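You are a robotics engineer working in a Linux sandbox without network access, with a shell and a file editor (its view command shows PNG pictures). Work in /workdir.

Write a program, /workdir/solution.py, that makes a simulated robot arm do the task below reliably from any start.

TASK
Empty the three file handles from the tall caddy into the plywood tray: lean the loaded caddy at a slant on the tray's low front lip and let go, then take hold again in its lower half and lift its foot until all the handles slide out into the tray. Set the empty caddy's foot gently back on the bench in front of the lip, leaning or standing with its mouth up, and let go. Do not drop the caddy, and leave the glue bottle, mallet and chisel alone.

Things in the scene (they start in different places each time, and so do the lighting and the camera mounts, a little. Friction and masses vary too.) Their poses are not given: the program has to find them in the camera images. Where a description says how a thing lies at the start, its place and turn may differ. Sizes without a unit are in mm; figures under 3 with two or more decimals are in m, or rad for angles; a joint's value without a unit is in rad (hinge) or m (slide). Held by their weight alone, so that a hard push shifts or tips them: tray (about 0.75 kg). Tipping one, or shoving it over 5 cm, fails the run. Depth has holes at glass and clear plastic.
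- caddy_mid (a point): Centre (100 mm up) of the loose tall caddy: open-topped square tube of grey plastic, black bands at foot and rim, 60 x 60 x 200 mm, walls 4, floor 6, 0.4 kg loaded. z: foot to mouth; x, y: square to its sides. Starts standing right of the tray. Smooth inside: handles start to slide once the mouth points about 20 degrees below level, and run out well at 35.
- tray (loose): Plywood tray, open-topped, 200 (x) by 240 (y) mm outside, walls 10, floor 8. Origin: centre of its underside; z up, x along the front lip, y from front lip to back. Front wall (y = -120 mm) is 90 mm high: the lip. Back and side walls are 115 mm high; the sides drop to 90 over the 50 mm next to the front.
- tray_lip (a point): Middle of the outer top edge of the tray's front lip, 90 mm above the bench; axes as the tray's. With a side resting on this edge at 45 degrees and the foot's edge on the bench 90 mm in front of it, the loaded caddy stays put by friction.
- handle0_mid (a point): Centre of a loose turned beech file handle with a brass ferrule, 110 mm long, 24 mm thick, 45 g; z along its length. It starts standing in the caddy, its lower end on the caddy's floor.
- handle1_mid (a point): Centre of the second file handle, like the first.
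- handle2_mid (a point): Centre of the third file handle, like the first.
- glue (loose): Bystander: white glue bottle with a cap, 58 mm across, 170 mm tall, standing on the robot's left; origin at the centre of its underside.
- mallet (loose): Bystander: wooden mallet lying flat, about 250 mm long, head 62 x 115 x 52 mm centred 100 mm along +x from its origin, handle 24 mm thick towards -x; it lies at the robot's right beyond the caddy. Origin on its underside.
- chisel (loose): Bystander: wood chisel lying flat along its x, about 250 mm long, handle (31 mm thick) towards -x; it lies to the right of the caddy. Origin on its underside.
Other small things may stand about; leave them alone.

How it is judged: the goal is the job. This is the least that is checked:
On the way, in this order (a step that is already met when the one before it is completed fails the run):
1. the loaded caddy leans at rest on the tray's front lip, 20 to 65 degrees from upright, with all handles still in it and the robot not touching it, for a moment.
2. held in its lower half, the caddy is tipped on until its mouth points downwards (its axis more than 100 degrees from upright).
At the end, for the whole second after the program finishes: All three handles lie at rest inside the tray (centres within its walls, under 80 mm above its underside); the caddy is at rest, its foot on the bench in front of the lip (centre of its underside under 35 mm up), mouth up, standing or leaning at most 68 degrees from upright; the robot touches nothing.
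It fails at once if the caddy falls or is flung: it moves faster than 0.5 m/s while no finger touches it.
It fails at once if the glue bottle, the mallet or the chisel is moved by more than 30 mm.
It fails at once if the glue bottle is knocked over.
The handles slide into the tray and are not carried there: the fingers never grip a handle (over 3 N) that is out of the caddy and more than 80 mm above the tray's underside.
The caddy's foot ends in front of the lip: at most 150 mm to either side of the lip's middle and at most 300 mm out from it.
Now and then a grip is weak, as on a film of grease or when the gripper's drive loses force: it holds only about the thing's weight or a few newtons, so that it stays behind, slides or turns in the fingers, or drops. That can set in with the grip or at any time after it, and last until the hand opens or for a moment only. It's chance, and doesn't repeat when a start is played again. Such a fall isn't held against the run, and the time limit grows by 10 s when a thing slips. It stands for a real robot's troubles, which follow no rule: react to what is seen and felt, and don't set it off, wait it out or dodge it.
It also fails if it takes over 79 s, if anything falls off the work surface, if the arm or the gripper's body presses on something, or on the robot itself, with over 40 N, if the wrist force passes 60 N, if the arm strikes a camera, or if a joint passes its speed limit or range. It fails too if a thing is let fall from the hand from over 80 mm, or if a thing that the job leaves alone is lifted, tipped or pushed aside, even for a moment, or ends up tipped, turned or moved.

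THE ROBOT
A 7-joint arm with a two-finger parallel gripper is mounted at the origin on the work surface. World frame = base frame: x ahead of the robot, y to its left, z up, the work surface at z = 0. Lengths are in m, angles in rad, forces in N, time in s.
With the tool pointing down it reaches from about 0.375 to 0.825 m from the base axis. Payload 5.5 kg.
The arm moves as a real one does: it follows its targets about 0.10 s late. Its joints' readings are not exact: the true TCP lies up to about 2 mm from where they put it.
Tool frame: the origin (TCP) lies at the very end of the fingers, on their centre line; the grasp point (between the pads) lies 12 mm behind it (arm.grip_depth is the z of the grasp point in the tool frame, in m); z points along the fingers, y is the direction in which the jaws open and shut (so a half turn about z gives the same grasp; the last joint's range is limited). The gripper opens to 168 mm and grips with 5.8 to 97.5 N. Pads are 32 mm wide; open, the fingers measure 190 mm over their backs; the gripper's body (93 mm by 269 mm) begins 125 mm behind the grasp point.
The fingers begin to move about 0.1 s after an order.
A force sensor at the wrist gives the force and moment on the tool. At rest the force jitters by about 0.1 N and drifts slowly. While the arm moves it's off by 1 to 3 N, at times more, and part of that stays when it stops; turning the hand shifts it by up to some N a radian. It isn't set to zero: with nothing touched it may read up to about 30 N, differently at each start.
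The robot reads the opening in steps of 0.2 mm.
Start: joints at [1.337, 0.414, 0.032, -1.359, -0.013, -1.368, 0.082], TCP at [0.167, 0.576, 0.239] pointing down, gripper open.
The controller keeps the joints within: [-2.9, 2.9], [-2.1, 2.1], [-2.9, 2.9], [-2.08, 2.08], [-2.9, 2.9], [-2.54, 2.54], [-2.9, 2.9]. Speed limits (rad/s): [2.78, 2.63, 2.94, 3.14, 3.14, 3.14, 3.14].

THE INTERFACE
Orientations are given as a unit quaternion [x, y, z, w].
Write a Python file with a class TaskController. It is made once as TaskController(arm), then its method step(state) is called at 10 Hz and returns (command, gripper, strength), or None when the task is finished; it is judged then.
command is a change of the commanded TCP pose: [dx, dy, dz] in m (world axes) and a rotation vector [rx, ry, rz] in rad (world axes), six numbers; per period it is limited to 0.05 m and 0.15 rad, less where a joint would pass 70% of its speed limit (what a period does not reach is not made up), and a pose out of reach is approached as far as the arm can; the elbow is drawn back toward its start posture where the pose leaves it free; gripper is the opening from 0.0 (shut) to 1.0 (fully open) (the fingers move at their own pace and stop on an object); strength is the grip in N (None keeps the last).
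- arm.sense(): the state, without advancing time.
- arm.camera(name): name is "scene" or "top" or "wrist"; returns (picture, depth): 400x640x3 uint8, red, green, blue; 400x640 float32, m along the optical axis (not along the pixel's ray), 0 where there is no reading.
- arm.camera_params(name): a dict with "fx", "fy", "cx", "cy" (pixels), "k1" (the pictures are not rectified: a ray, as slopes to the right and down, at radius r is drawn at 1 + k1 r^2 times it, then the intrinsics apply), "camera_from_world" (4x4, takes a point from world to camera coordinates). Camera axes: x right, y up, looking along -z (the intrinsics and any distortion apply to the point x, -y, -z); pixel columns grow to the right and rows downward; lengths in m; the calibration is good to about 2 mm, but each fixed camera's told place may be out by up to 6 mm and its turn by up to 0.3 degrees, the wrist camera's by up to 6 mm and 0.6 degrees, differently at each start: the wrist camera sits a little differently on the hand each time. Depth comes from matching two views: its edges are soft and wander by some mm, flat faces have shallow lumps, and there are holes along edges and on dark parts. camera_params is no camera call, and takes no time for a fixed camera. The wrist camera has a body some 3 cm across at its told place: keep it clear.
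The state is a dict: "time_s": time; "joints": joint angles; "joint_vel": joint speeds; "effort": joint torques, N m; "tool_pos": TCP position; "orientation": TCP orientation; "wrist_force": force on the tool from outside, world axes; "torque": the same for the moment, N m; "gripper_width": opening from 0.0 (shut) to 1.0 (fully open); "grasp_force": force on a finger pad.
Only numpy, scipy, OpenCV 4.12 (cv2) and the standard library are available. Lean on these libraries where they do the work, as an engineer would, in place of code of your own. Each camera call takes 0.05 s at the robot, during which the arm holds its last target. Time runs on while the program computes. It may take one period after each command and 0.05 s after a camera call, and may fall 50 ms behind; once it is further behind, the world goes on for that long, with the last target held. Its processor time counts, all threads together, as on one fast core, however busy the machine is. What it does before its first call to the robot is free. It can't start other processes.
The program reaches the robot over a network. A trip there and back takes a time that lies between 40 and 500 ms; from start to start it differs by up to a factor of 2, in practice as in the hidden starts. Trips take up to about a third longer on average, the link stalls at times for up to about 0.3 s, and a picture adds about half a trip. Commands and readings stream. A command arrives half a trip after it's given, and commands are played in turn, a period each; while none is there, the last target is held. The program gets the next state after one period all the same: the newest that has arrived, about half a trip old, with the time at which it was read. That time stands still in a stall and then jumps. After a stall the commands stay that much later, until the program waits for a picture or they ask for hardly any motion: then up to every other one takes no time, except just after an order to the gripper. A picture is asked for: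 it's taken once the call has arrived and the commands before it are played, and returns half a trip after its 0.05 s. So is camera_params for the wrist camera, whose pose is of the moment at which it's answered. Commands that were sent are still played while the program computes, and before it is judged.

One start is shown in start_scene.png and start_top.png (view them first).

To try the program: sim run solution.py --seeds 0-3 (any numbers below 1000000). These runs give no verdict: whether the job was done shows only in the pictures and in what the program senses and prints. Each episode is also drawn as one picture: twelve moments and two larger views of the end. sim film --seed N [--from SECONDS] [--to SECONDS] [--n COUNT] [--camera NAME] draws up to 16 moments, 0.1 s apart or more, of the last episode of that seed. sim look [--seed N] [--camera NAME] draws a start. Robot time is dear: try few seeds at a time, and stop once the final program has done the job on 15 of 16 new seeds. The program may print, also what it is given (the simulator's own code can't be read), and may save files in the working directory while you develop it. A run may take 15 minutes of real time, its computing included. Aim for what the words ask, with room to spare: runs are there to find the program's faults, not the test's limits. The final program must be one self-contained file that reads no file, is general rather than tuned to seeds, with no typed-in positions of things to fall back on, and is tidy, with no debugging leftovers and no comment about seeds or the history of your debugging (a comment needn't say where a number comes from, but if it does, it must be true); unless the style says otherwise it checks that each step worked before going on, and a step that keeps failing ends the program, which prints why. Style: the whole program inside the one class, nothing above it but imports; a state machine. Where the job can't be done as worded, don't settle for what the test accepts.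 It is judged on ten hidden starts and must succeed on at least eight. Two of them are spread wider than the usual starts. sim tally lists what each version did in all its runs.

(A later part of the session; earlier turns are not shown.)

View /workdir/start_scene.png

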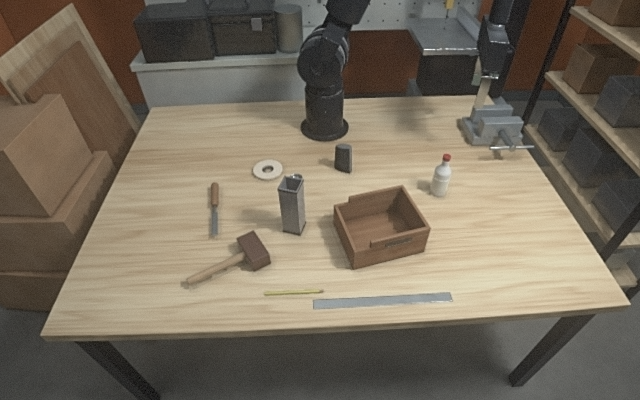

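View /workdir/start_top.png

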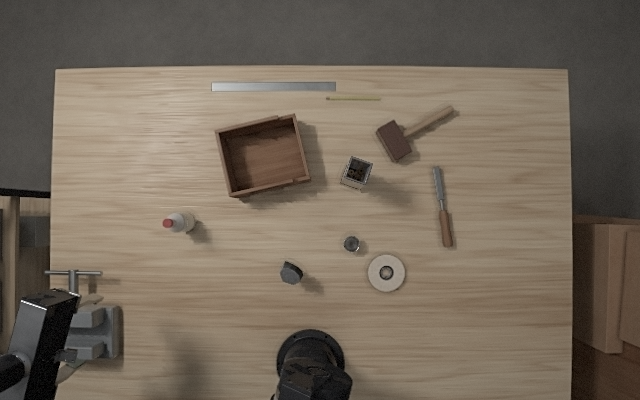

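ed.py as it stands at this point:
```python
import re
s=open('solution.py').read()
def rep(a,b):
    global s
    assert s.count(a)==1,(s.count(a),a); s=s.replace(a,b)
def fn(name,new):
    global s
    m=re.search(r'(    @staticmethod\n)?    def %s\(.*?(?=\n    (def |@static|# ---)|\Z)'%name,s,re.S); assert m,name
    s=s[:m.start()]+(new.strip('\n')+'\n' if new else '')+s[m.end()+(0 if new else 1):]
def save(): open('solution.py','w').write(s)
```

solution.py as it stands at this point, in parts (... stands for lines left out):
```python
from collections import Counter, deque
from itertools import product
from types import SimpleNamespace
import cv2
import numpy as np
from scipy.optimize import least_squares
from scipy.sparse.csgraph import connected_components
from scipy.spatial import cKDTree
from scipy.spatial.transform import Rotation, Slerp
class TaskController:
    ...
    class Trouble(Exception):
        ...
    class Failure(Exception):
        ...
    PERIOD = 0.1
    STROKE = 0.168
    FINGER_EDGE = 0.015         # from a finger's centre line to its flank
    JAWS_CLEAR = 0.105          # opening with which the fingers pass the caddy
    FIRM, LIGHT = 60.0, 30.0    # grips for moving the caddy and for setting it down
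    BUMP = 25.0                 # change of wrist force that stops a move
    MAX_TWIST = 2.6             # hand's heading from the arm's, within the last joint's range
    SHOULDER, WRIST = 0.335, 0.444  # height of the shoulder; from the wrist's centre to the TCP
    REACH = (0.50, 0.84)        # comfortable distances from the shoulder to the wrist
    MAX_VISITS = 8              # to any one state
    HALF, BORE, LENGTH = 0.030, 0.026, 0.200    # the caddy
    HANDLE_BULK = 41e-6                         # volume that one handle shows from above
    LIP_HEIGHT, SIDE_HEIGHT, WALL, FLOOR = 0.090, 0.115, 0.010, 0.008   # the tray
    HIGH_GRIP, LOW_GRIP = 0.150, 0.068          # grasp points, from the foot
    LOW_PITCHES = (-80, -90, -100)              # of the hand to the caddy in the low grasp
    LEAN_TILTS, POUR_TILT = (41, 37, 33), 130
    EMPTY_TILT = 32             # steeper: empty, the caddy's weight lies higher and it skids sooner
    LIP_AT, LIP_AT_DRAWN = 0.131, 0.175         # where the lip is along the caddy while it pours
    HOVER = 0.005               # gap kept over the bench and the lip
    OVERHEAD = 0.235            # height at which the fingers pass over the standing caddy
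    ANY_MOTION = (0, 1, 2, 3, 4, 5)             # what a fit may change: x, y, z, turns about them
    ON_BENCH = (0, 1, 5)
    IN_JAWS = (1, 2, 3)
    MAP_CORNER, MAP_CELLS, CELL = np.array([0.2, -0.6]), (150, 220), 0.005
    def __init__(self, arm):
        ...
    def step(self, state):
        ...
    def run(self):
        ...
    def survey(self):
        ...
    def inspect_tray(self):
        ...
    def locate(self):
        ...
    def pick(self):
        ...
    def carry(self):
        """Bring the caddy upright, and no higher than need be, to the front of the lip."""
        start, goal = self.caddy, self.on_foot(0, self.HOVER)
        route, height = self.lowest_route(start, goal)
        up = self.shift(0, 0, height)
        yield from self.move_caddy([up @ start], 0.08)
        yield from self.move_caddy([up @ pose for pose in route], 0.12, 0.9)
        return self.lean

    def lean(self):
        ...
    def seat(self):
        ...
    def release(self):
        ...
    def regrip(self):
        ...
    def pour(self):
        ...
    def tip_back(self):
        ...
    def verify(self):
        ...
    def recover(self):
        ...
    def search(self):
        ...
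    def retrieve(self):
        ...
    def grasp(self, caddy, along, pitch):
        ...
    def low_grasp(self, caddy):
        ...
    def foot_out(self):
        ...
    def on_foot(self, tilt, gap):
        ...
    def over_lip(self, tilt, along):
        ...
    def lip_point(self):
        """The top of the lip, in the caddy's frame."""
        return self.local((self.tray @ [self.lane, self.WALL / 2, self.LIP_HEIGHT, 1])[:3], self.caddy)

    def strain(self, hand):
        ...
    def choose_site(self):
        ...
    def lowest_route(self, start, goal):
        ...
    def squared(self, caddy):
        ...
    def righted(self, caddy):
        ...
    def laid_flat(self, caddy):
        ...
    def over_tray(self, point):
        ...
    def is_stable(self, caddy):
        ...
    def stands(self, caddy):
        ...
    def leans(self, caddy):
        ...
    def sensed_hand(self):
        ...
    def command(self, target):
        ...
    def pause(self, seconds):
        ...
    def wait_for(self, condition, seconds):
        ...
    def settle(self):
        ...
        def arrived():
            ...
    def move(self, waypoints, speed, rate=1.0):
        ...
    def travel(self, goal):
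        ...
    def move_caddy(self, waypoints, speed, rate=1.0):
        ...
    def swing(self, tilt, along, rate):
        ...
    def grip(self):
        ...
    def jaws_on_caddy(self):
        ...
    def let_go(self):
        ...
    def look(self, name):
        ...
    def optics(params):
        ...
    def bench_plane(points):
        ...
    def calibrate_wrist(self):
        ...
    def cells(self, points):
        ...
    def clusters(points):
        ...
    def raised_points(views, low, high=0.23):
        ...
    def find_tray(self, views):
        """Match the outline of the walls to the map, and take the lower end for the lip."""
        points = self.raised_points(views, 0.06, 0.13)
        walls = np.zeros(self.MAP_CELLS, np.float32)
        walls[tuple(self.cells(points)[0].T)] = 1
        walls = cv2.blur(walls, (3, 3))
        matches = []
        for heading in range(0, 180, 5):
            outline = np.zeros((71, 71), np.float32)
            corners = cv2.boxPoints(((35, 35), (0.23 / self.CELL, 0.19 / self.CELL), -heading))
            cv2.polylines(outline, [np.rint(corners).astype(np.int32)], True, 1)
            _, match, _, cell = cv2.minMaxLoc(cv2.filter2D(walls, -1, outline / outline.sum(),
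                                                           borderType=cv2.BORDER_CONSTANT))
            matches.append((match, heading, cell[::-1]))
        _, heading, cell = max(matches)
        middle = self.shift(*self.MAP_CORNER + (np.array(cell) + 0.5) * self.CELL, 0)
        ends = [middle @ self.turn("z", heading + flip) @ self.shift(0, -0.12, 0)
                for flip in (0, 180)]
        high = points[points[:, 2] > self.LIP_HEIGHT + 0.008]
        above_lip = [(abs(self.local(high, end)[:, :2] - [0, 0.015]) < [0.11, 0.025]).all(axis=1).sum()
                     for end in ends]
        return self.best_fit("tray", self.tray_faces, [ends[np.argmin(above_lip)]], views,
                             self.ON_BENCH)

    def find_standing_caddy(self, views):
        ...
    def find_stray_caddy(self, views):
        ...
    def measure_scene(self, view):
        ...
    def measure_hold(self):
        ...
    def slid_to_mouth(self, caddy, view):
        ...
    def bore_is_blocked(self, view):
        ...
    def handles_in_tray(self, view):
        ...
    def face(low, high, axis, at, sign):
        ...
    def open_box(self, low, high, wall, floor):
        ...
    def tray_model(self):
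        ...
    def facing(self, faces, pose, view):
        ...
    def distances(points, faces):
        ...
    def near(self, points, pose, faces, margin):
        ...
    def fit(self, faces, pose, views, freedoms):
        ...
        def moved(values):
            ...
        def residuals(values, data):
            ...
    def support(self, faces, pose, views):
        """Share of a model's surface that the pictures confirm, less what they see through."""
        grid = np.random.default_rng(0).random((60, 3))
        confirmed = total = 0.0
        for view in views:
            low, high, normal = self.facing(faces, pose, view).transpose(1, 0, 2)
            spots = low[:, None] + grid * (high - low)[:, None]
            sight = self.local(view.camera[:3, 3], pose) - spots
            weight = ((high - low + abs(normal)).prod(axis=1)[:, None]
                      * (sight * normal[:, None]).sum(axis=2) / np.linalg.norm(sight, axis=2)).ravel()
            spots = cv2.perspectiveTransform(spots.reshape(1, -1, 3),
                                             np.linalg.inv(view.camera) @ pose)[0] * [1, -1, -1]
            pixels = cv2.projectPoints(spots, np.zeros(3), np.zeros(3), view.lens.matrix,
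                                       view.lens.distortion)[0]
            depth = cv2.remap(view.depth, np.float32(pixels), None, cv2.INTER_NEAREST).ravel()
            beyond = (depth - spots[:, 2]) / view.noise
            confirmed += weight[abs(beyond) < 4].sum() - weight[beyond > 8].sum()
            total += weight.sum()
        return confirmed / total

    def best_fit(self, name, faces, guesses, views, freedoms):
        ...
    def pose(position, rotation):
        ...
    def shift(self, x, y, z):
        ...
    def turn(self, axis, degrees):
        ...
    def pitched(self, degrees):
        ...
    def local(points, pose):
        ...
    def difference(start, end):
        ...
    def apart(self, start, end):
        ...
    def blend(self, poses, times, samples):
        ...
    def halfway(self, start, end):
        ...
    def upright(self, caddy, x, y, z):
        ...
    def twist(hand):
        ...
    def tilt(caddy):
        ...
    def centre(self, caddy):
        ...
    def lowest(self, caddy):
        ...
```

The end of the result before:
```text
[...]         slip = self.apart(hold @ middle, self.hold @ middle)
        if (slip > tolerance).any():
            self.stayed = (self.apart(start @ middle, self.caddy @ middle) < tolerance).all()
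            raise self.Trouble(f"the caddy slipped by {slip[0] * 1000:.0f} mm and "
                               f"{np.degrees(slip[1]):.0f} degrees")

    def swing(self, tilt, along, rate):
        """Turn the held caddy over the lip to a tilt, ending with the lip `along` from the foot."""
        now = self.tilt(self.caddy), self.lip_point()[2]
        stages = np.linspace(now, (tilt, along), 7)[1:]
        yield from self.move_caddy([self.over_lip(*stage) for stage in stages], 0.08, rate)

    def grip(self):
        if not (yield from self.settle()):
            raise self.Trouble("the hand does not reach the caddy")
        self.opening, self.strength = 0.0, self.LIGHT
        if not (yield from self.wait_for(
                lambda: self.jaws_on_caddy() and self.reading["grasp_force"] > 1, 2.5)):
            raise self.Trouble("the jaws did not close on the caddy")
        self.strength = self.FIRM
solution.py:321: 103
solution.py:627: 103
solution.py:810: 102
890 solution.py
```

```bash
cd /workdir; cat > e6.py <<'E'
from ed import *
rep("        yield from self.move_caddy([up @ pose for pose in route], 0.12, 0.9)\n","        for pose in route:\n            yield from self.move_caddy([up @ pose], 0.12, 0.8)\n")
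rep("        return self.local((self.tray @ [self.lane, self.WALL / 2, self.LIP_HEIGHT, 1])[:3], self.caddy)","        lip = self.tray @ [self.lane, self.WALL / 2, self.LIP_HEIGHT, 1]\n        return self.local(lip[:3], self.caddy)")
rep("""[(abs(self.local(high, end)[:, :2] - [0, 0.015]) < [0.11, 0.025]).all(axis=1).sum()
                     for end in ends]""","""[(abs(self.local(high, end)[:, :2] - [0, 0.015]) < [0.11, 0.025])
                     .all(axis=1).sum() for end in ends]""")
rep("""            weight = ((high - low + abs(normal)).prod(axis=1)[:, None]
                      * (sight * normal[:, None]).sum(axis=2) / np.linalg.norm(sight, axis=2)).ravel()
""","""            cosine = (sight * normal[:, None]).sum(axis=2) / np.linalg.norm(sight, axis=2)
            weight = ((high - low + abs(normal)).prod(axis=1)[:, None] * cosine).ravel()
""")
save()
E
python3 e6.py; cat solution.py dbg.py > dev_fault.py; cat >> dev_fault.py <<'E'
    def lean(s):
        if s.count['lean']>1: return (yield from super().lean())
        p=s.tray@s.shift(s.lane,-.10,.002)@s.turn('z',10)@s.turn('x',28)@s.shift(0,.03,0)
        yield from s.move([p@np.linalg.inv(s.hold)],.1,.5)
        yield from s.let_go()
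        raise s.Trouble('INJECTED topple')
E
sim run dev_fault.py --seeds 9 | grep -v "hold foot"
```

```text
seed 9: ran (57.62 s, 0.52 s of it while the program computed)
  peaks (forces smoothed over 0.04 s; joint_speed as a share of its limit): {'wrist_N': 10.68, 'joint_speed': 0.49}
  printed:
    0.0 survey
    tag e5c9a688
    0.2 inspect_tray
    3.5 locate
        scene foot [ -33.7 -280.3    0. ] tilt 0.0 yaw -22.5 low 0.0 sup 0.46 cpu 0.04 tray [529.9  61.7] 9.4 sup 0.08 lane 0.000 41 -80
    5.5 pick
    8.0 carry
        lift 0.016
    11.4 lean
    Trouble in lean: INJECTED topple.
    13.4 recover
    13.6 search
    16.8 locate
        scene foot [   0.6 -102.    29.4] tilt 89.9 yaw -169.7 low -0.6 sup 0.40 cpu 0.03 tray [529.9  61.7] 9.4 sup 0.00 lane 0.000 41 -80
    20.9 retrieve
    30.6 seat
    32.7 release
    33.3 locate
        scene foot [  -1.6 -100.4   16.2] tilt 40.4 yaw -0.7 low -3.4 sup 0.39 cpu 0.03 tray [531.5  61.4] 9.5 sup 0.58 lane 0.000 41 -80
    35.2 regrip
    37.4 pour
    44.5 tip_back
    48.7 seat
    51.2 release
    51.7 locate
        scene foot [  2.  -82.5  13. ] tilt 32.1 yaw 0.0 low -2.9 sup 0.38 cpu 0.03 tray [531.1  62.1] 9.3 sup 0.48 lane -0.000 32 -80
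    53.5 verify
    Done: the empty caddy leans on the lip; the tray shows 3.3 handles' worth.
seed 9 drawn, picture: /workdir/pics/film_27_9.png
1 run
```

```bash
cd /workdir; sim run solution.py --seeds 100-103; sim run solution.py --seeds 104-107; cat > ends.py <<'E'
import cv2,glob,sys,numpy as np
I=[]
for s in range(int(sys.argv[1]),int(sys.argv[1])+8):
    f=sorted(glob.glob(f'pics/film_*_{s}.png'))[-1];i=cv2.imread(f);i=np.hstack([i[675:1025,140:460],i[750:1100,660:1140]]);cv2.putText(i,str(s),(5,40),0,.8,(0,0,255),2);I.append(i)
cv2.imwrite('m.png',np.vstack([np.hstack(I[i:i+2]) for i in range(0,8,2)]))
E
python3 ends.py 100
```

View /workdir/m.png

```text
seed 100: ran (41.3 s, 0.29 s of it while the program computed)
  peaks (forces smoothed over 0.04 s; joint_speed as a share of its limit): {'wrist_N': 7.4, 'joint_speed': 0.5}
  printed:
    Done: the empty caddy leans on the lip; the tray shows 3.2 handles' worth.
seed 101: ran (38.7 s, 0.31 s of it while the program computed)
  peaks (forces smoothed over 0.04 s; joint_speed as a share of its limit): {'wrist_N': 8.05, 'joint_speed': 0.33}
  printed:
    Trouble in pour: the caddy slipped by 24 mm and 0 degrees.
    Done: the empty caddy leans on the lip; the tray shows 3.2 handles' worth.
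seed 102: ran (42.43 s, 0.3 s of it while the program computed)
  peaks (forces smoothed over 0.04 s; joint_speed as a share of its limit): {'wrist_N': 8.89, 'joint_speed': 0.44}
  printed:
    Done: the empty caddy leans on the lip; the tray shows 3.2 handles' worth.
seed 103: stopped at 33.62 s: the force at the wrist passed 60 N (33.62 s, 0.26 s of it while the program computed)
  peaks (forces smoothed over 0.04 s; joint_speed as a share of its limit): {'wrist_N': 60.59, 'joint_speed': 0.46}
  printed:
    Trouble in tip_back: the hand ran into something.
seed 100 drawn, picture: /workdir/pics/film_31_100.png
seed 101 drawn, picture: /workdir/pics/film_31_101.png
seed 102 drawn, picture: /workdir/pics/film_31_102.png
seed 103 drawn, picture: /workdir/pics/film_31_103.png
4 run
seed 104: ran (40.99 s, 0.4 s of it while the program computed)
  peaks (forces smoothed over 0.04 s; joint_speed as a share of its limit): {'wrist_N': 10.98, 'joint_speed': 0.36}
  printed:
    Done: the empty caddy leans on the lip; the tray shows 3.1 handles' worth.
seed 105: ran (51.05 s, 0.49 s of it while the program computed)
  peaks (forces smoothed over 0.04 s; joint_speed as a share of its limit): {'wrist_N': 18.85, 'joint_speed': 0.46}
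  printed:
    Trouble in lean: the caddy slipped by 19 mm and 0 degrees.
    Done: the empty caddy leans on the lip; the tray shows 3.2 handles' worth.
seed 106: ran (45.11 s, 0.35 s of it while the program computed)
  peaks (forces smoothed over 0.04 s; joint_speed as a share of its limit): {'wrist_N': 33.04, 'joint_speed': 0.39}
  printed:
    Trouble in tip_back: the hand ran into something.
    Done: the empty caddy leans on the lip; the tray shows 3.2 handles' worth.
seed 107: ran (41.83 s, 0.34 s of it while the program computed)
  peaks (forces smoothed over 0.04 s; joint_speed as a share of its limit): {'wrist_N': 7.1, 'joint_speed': 0.36}
  printed:
    Done: the empty caddy leans on the lip; the tray shows 3.1 handles' worth.
seed 104 drawn, picture: /workdir/pics/film_35_104.png
seed 105 drawn, picture: /workdir/pics/film_35_105.png
seed 106 drawn, picture: /workdir/pics/film_35_106.png
seed 107 drawn, picture: /workdir/pics/film_35_107.png
4 run
```

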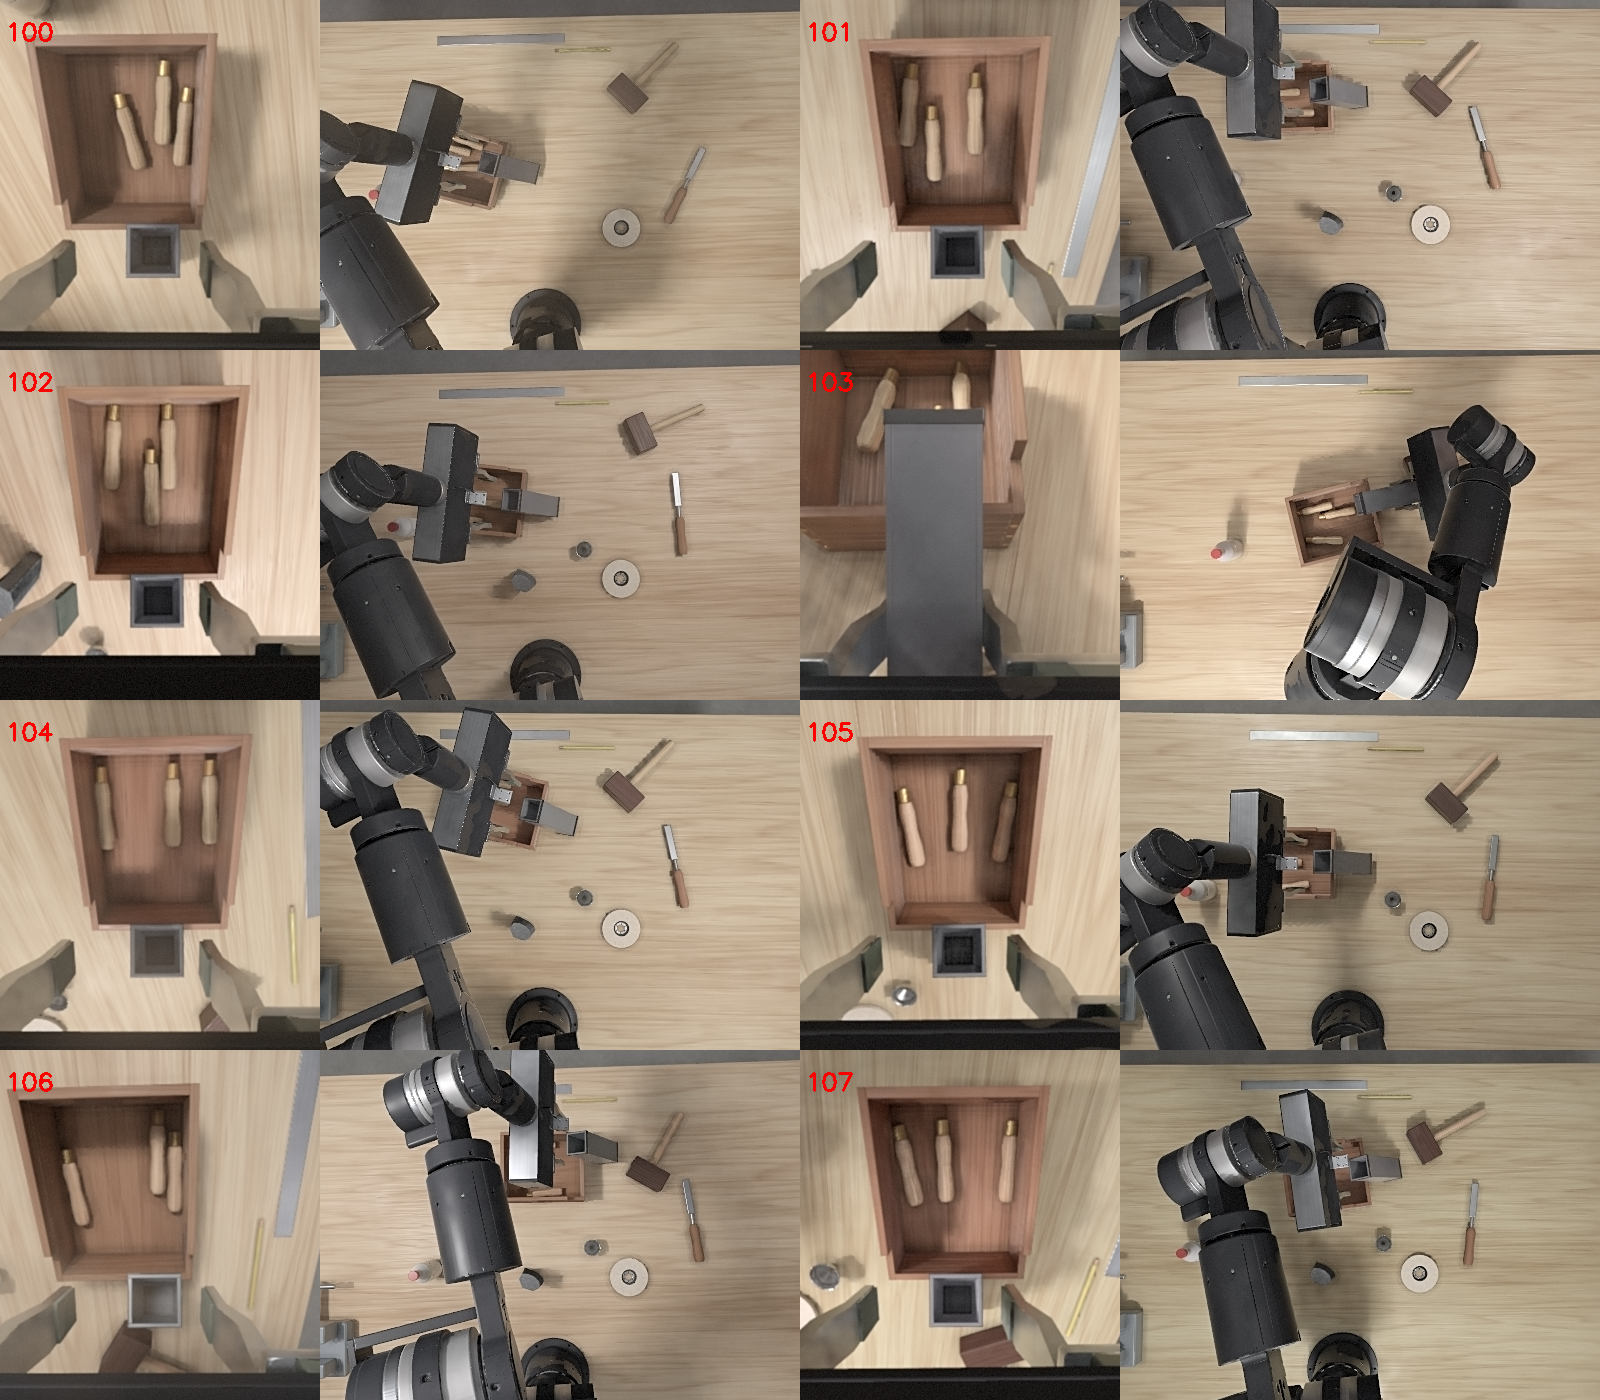

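```bash
cd /workdir; sim film --seed 103 --from 30.5 --to 33.6 --n 12; sim film --seed 106 --from 31 --to 36 --n 12; cat solution.py dbg.py > dev.py; sim run dev.py --seeds 103;  sim run dev.py --seeds 105-106; sim run dev.py --seeds 101 | grep -A9 -E "tag|pour"
```

```text
picture: /workdir/pics/part_0_103.png
picture: /workdir/pics/part_1_106.png
seed 103: stopped at 36.78 s: the force at the wrist passed 60 N (36.78 s, 0.45 s of it while the program computed)
  peaks (forces smoothed over 0.04 s; joint_speed as a share of its limit): {'wrist_N': 61.33, 'joint_speed': 0.44}
  printed:
    0.0 survey
    tag 4fe556c0
    0.2 inspect_tray
    3.7 locate
        scene foot [ -6.4 -89.9  -0. ] tilt 0.0 yaw -8.6 low -0.0 sup 0.43 cpu 0.04 tray [ 468.2 -103. ] 12.0 sup 0.59 lane 0.048 33 -80
    5.2 pick
        hold foot [ -6.5 -90.3   0.6] tilt 0.1 yaw -8.6 low 0.6 sup 0.50 cpu 0.01 tcp [  0.6 137.9] pitch 0.1
    7.7 carry
        lift 0.069
        hold foot [ -6.4 -89.9  69.6] tilt 0.2 yaw -8.6 low 69.5 sup 0.48 cpu 0.01 tcp [  0.5 138. ] pitch 0.2
        hold foot [-59.3 -90.   69.6] tilt 0.2 yaw -4.3 low 69.5 sup 0.51 cpu 0.01 tcp [  0.6 137.8] pitch 0.0
        hold foot [ 48.  -88.4  69.1] tilt 0.1 yaw 0.0 low 69.1 sup 0.50 cpu 0.01 tcp [  0.7 137.8] pitch 0.1
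    11.4 lean
        hold foot [ 48.  -87.   11.1] tilt 11.3 yaw -0.0 low 5.2 sup 0.53 cpu 0.01 tcp [  0.6 137.7] pitch 0.4
        hold foot [ 48.  -85.8  16.7] tilt 23.2 yaw 0.0 low 4.9 sup 0.53 cpu 0.01 tcp [  0.5 137.7] pitch 0.4
        hold foot [ 48.  -83.8  20.9] tilt 32.0 yaw 0.0 low 5.0 sup 0.48 cpu 0.01 tcp [  0.4 137.7] pitch 0.5
    14.5 seat
        hold foot [ 48.  -83.8  17. ] tilt 31.9 yaw 0.0 low 1.1 sup 0.47 cpu 0.01 tcp [  0.5 137.7] pitch 0.5
    16.0 release
    16.6 locate
        scene foot [ 48.2 -85.1  13.8] tilt 32.9 yaw -0.4 low -2.8 sup 0.37 cpu 0.04 tray [ 468.8 -101.7] 12.3 sup 0.48 lane 0.048 33 -80
    19.2 regrip
        hold foot [ 48.2 -86.1  14.2] tilt 33.0 yaw -0.4 low -2.5 sup 0.35 cpu 0.01 tcp [20.1 64.9] pitch -80.1
    21.5 pour
        hold foot [  49.5 -118.    52.5] tilt 55.9 yaw -0.0 low 27.6 sup 0.34 cpu 0.01 tcp [20.  64.8] pitch -80.1
        hold foot [  49.5 -119.7  143.6] tilt 98.0 yaw -0.0 low 86.0 sup 0.34 cpu 0.02 tcp [20.1 64.7] pitch -80.1
        hold foot [ 49.5 -70.1 203.8] tilt 130.6 yaw -0.0 low 50.9 sup 0.36 cpu 0.01 tcp [20.1 64.6] pitch -80.7
        hold foot [ 49.5 -96.8 237.6] tilt 133.1 yaw -0.0 low 79.1 sup 0.34 cpu 0.01 tcp [20.1 64.8] pitch -80.8
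    28.7 tip_back
        hold foot [  49.5 -171.1  118.9] tilt 87.9 yaw -0.0 low 88.9 sup 0.35 cpu 0.01 tcp [20.  64.7] pitch -80.7
    Trouble in tip_back: the hand ran into something.
    31.7 recover
        hold foot [  49.5 -167.8  132.7] tilt 93.6 yaw -0.0 low 90.3 sup 0.35 cpu 0.08 tcp [27.6 64. ] pitch -86.3
    32.3 tip_back
    Trouble in tip_back: the hand ran into something.
    34.0 recover
        hold foot [  49.5 -160.5  144.2] tilt 97.3 yaw -0.0 low 89.1 sup 0.35 cpu 0.08 tcp [39.  63.3] pitch -92.7
    34.6 tip_back
        hold foot [  49.5 -166.8  119.6] tilt 88.4 yaw -0.0 low 89.6 sup 0.35 cpu 0.01 tcp [39.  63.2] pitch -93.1
seed 103 drawn, picture: /workdir/pics/film_36_103.png
1 run
seed 105: ran (40.56 s, 0.28 s of it while the program computed)
  peaks (forces smoothed over 0.04 s; joint_speed as a share of its limit): {'wrist_N': 9.71, 'joint_speed': 0.45}
  printed:
    0.0 survey
    tag 83ea85c8
    0.2 inspect_tray
    3.4 locate
        scene foot [ -32.5 -246.7    0. ] tilt 0.0 yaw -4.8 low 0.0 sup 0.47 cpu 0.03 tray [483.4  44.2] 0.8 sup 0.12 lane 0.000 41 -80
    5.3 pick
        hold foot [ -32.5 -247.4   -0.6] tilt 0.1 yaw -4.8 low -0.7 sup 0.49 cpu 0.01 tcp [  0.8 139.1] pitch 0.1
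    7.8 carry
        lift 0.016
        hold foot [ -32.6 -248.1   15.5] tilt 0.2 yaw -4.8 low 15.4 sup 0.47 cpu 0.01 tcp [  0.9 139. ] pitch -0.2
        hold foot [ -16.2 -176.9   15.5] tilt 0.3 yaw -2.4 low 15.3 sup 0.50 cpu 0.01 tcp [  0.7 139.2] pitch 0.1
        hold foot [   0.  -108.6   16.1] tilt 0.1 yaw -0.0 low 16.0 sup 0.49 cpu 0.01 tcp [  0.8 139.1] pitch -0.0
    10.7 lean
        hold foot [  -0.  -107.2   12.7] tilt 14.5 yaw -0.0 low 5.2 sup 0.49 cpu 0.01 tcp [  0.8 138.9] pitch 0.0
        hold foot [   0.  -104.3   19.4] tilt 29.0 yaw -0.0 low 4.9 sup 0.52 cpu 0.01 tcp [  0.8 139. ] pitch 0.1
        hold foot [   0.  -101.    23.7] tilt 39.8 yaw -0.0 low 4.5 sup 0.48 cpu 0.01 tcp [  0.7 139.3] pitch 0.3
    13.7 seat
        hold foot [  -0.  -100.5   19.2] tilt 39.7 yaw -0.0 low 0.1 sup 0.47 cpu 0.01 tcp [  0.5 139.1] pitch 0.4
    15.3 release
    15.9 locate
        scene foot [  5.  -99.4  16.8] tilt 40.0 yaw 0.4 low -2.9 sup 0.41 cpu 0.03 tray [483.7  43.1] 0.5 sup 0.57 lane 0.000 41 -80
    18.6 regrip
        hold foot [  5.  -99.4  16.9] tilt 40.1 yaw 0.4 low -2.9 sup 0.34 cpu 0.01 tcp [19.1 64.6] pitch -80.1
    20.8 pour
        hold foot [   3.3 -118.2   52.6] tilt 56.0 yaw -0.0 low 27.7 sup 0.34 cpu 0.01 tcp [19.1 64.6] pitch -80.1
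        hold foot [   3.3 -119.7  143.6] tilt 98.0 yaw -0.0 low 85.9 sup 0.35 cpu 0.01 tcp [19.1 64.6] pitch -80.2
        hold foot [  3.3 -70.7 204. ] tilt 130.5 yaw 0.0 low 51.4 sup 0.34 cpu 0.01 tcp [19.1 65. ] pitch -80.6
        hold foot [  3.3 -96.8 237.4] tilt 133.0 yaw 0.0 low 79.1 sup 0.34 cpu 0.01 tcp [19.1 64.9] pitch -80.6
    27.8 tip_back
        hold foot [   3.3 -171.1  119.2] tilt 88.0 yaw 0.0 low 89.2 sup 0.34 cpu 0.01 tcp [19.1 64.9] pitch -80.6
        hold foot [  3.3 -98.1  33.3] tilt 42.0 yaw 0.0 low 13.2 sup 0.35 cpu 0.01 tcp [19.1 65. ] pitch -80.6
        hold foot [  3.3 -81.6  20.9] tilt 32.0 yaw 0.0 low 5.1 sup 0.35 cpu 0.01 tcp [19.1 64.9] pitch -80.6
    31.9 seat
        hold foot [  3.3 -81.6  13.4] tilt 32.0 yaw 0.0 low -2.5 sup 0.33 cpu 0.01 tcp [19.1 64.9] pitch -80.6
    34.2 release
    34.8 locate
        scene foot [  5.2 -82.5  13.1] tilt 32.0 yaw -0.2 low -2.9 sup 0.38 cpu 0.02 tray [483.5  43.4] 0.3 sup 0.42 lane 0.003 32 -80
    36.6 verify
    Done: the empty caddy leans on the lip; the tray shows 3.3 handles' worth.
seed 106: stopped at 12.87 s: the force at the wrist passed 60 N (12.87 s, 0.23 s of it while the program computed)
  peaks (forces smoothed over 0.04 s; joint_speed as a share of its limit): {'wrist_N': 60.18, 'joint_speed': 0.28}
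  printed:
    0.0 survey
    tag 4d0f0da0
    0.2 inspect_tray
    4.0 locate
        scene foot [-105.2 -130.8   -0. ] tilt 0.0 yaw -48.8 low -0.0 sup 0.48 cpu 0.03 tray [ 619.3 -109.1] -1.5 sup 0.56 lane 0.000 33 -80
    5.8 pick
        hold foot [-105.3 -130.9    1.4] tilt 0.1 yaw -48.8 low 1.4 sup 0.50 cpu 0.01 tcp [  0.3 137.1] pitch 0.1
    8.3 carry
        lift 0.069
        hold foot [-105.5 -131.1   70.8] tilt 0.0 yaw -48.8 low 70.8 sup 0.50 cpu 0.01 tcp [  0.4 137.1] pitch -0.0
        hold foot [-52.5 -69.3  69.9] tilt 0.2 yaw -24.4 low 69.8 sup 0.49 cpu 0.01 tcp [  0.3 137.3] pitch 0.1
        hold foot [ -0.  -88.6  69.5] tilt 0.1 yaw -0.0 low 69.5 sup 0.51 cpu 0.01 tcp [  0.2 137.2] pitch 0.1
    12.0 lean
seed 105 drawn, picture: /workdir/pics/film_38_105.png
seed 106 drawn, picture: /workdir/pics/film_38_106.png
2 run
    tag c6cc3df0
    0.2 inspect_tray
    3.7 locate
        scene foot [ -94.7 -181.     0. ] tilt 0.0 yaw -42.8 low 0.0 sup 0.42 cpu 0.04 tray [660.4  60.9] 3.3 sup 0.40 lane 0.000 41 -80
    5.5 pick
        hold foot [ -94.6 -180.9   -0.4] tilt 0.2 yaw -42.8 low -0.5 sup 0.50 cpu 0.01 tcp [  0.2 138.9] pitch 0.2
    8.0 carry
        lift 0.016
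        hold foot [ -94.4 -180.7   15.5] tilt 0.3 yaw -42.8 low 15.4 sup 0.52 cpu 0.01 tcp [  0.2 139. ] pitch 0.3
        hold foot [ -47.4 -144.8   16.1] tilt 0.0 yaw -21.4 low 16.1 sup 0.49 cpu 0.01 tcp [  0.2 138.7] pitch 0.2
--
    20.9 pour
        hold foot [   2.3 -118.2   52.5] tilt 56.0 yaw 0.0 low 27.7 sup 0.35 cpu 0.01 tcp [19.9 64. ] pitch -80.1
        hold foot [   2.3 -119.2  143.4] tilt 98.0 yaw 0.0 low 86.0 sup 0.35 cpu 0.01 tcp [19.8 63.5] pitch -80.1
        hold foot [  2.3 -70.3 203.4] tilt 130.2 yaw -0.0 low 51.4 sup 0.36 cpu 0.01 tcp [19.9 63.1] pitch -80.3
        hold foot [  2.3 -97.2 237.8] tilt 133.1 yaw -0.0 low 79.3 sup 0.36 cpu 0.01 tcp [19.8 63.7] pitch -80.4
    28.0 tip_back
        hold foot [   2.3 -171.1  119.1] tilt 88.0 yaw -0.0 low 89.1 sup 0.35 cpu 0.01 tcp [19.8 63.7] pitch -80.4
        hold foot [  2.3 -98.2  33.3] tilt 42.0 yaw -0.0 low 13.2 sup 0.34 cpu 0.01 tcp [19.9 63.7] pitch -80.4
        hold foot [  2.3 -81.7  20.8] tilt 32.0 yaw -0.0 low 5.0 sup 0.35 cpu 0.01 tcp [19.9 63.8] pitch -80.4
    32.2 seat
```

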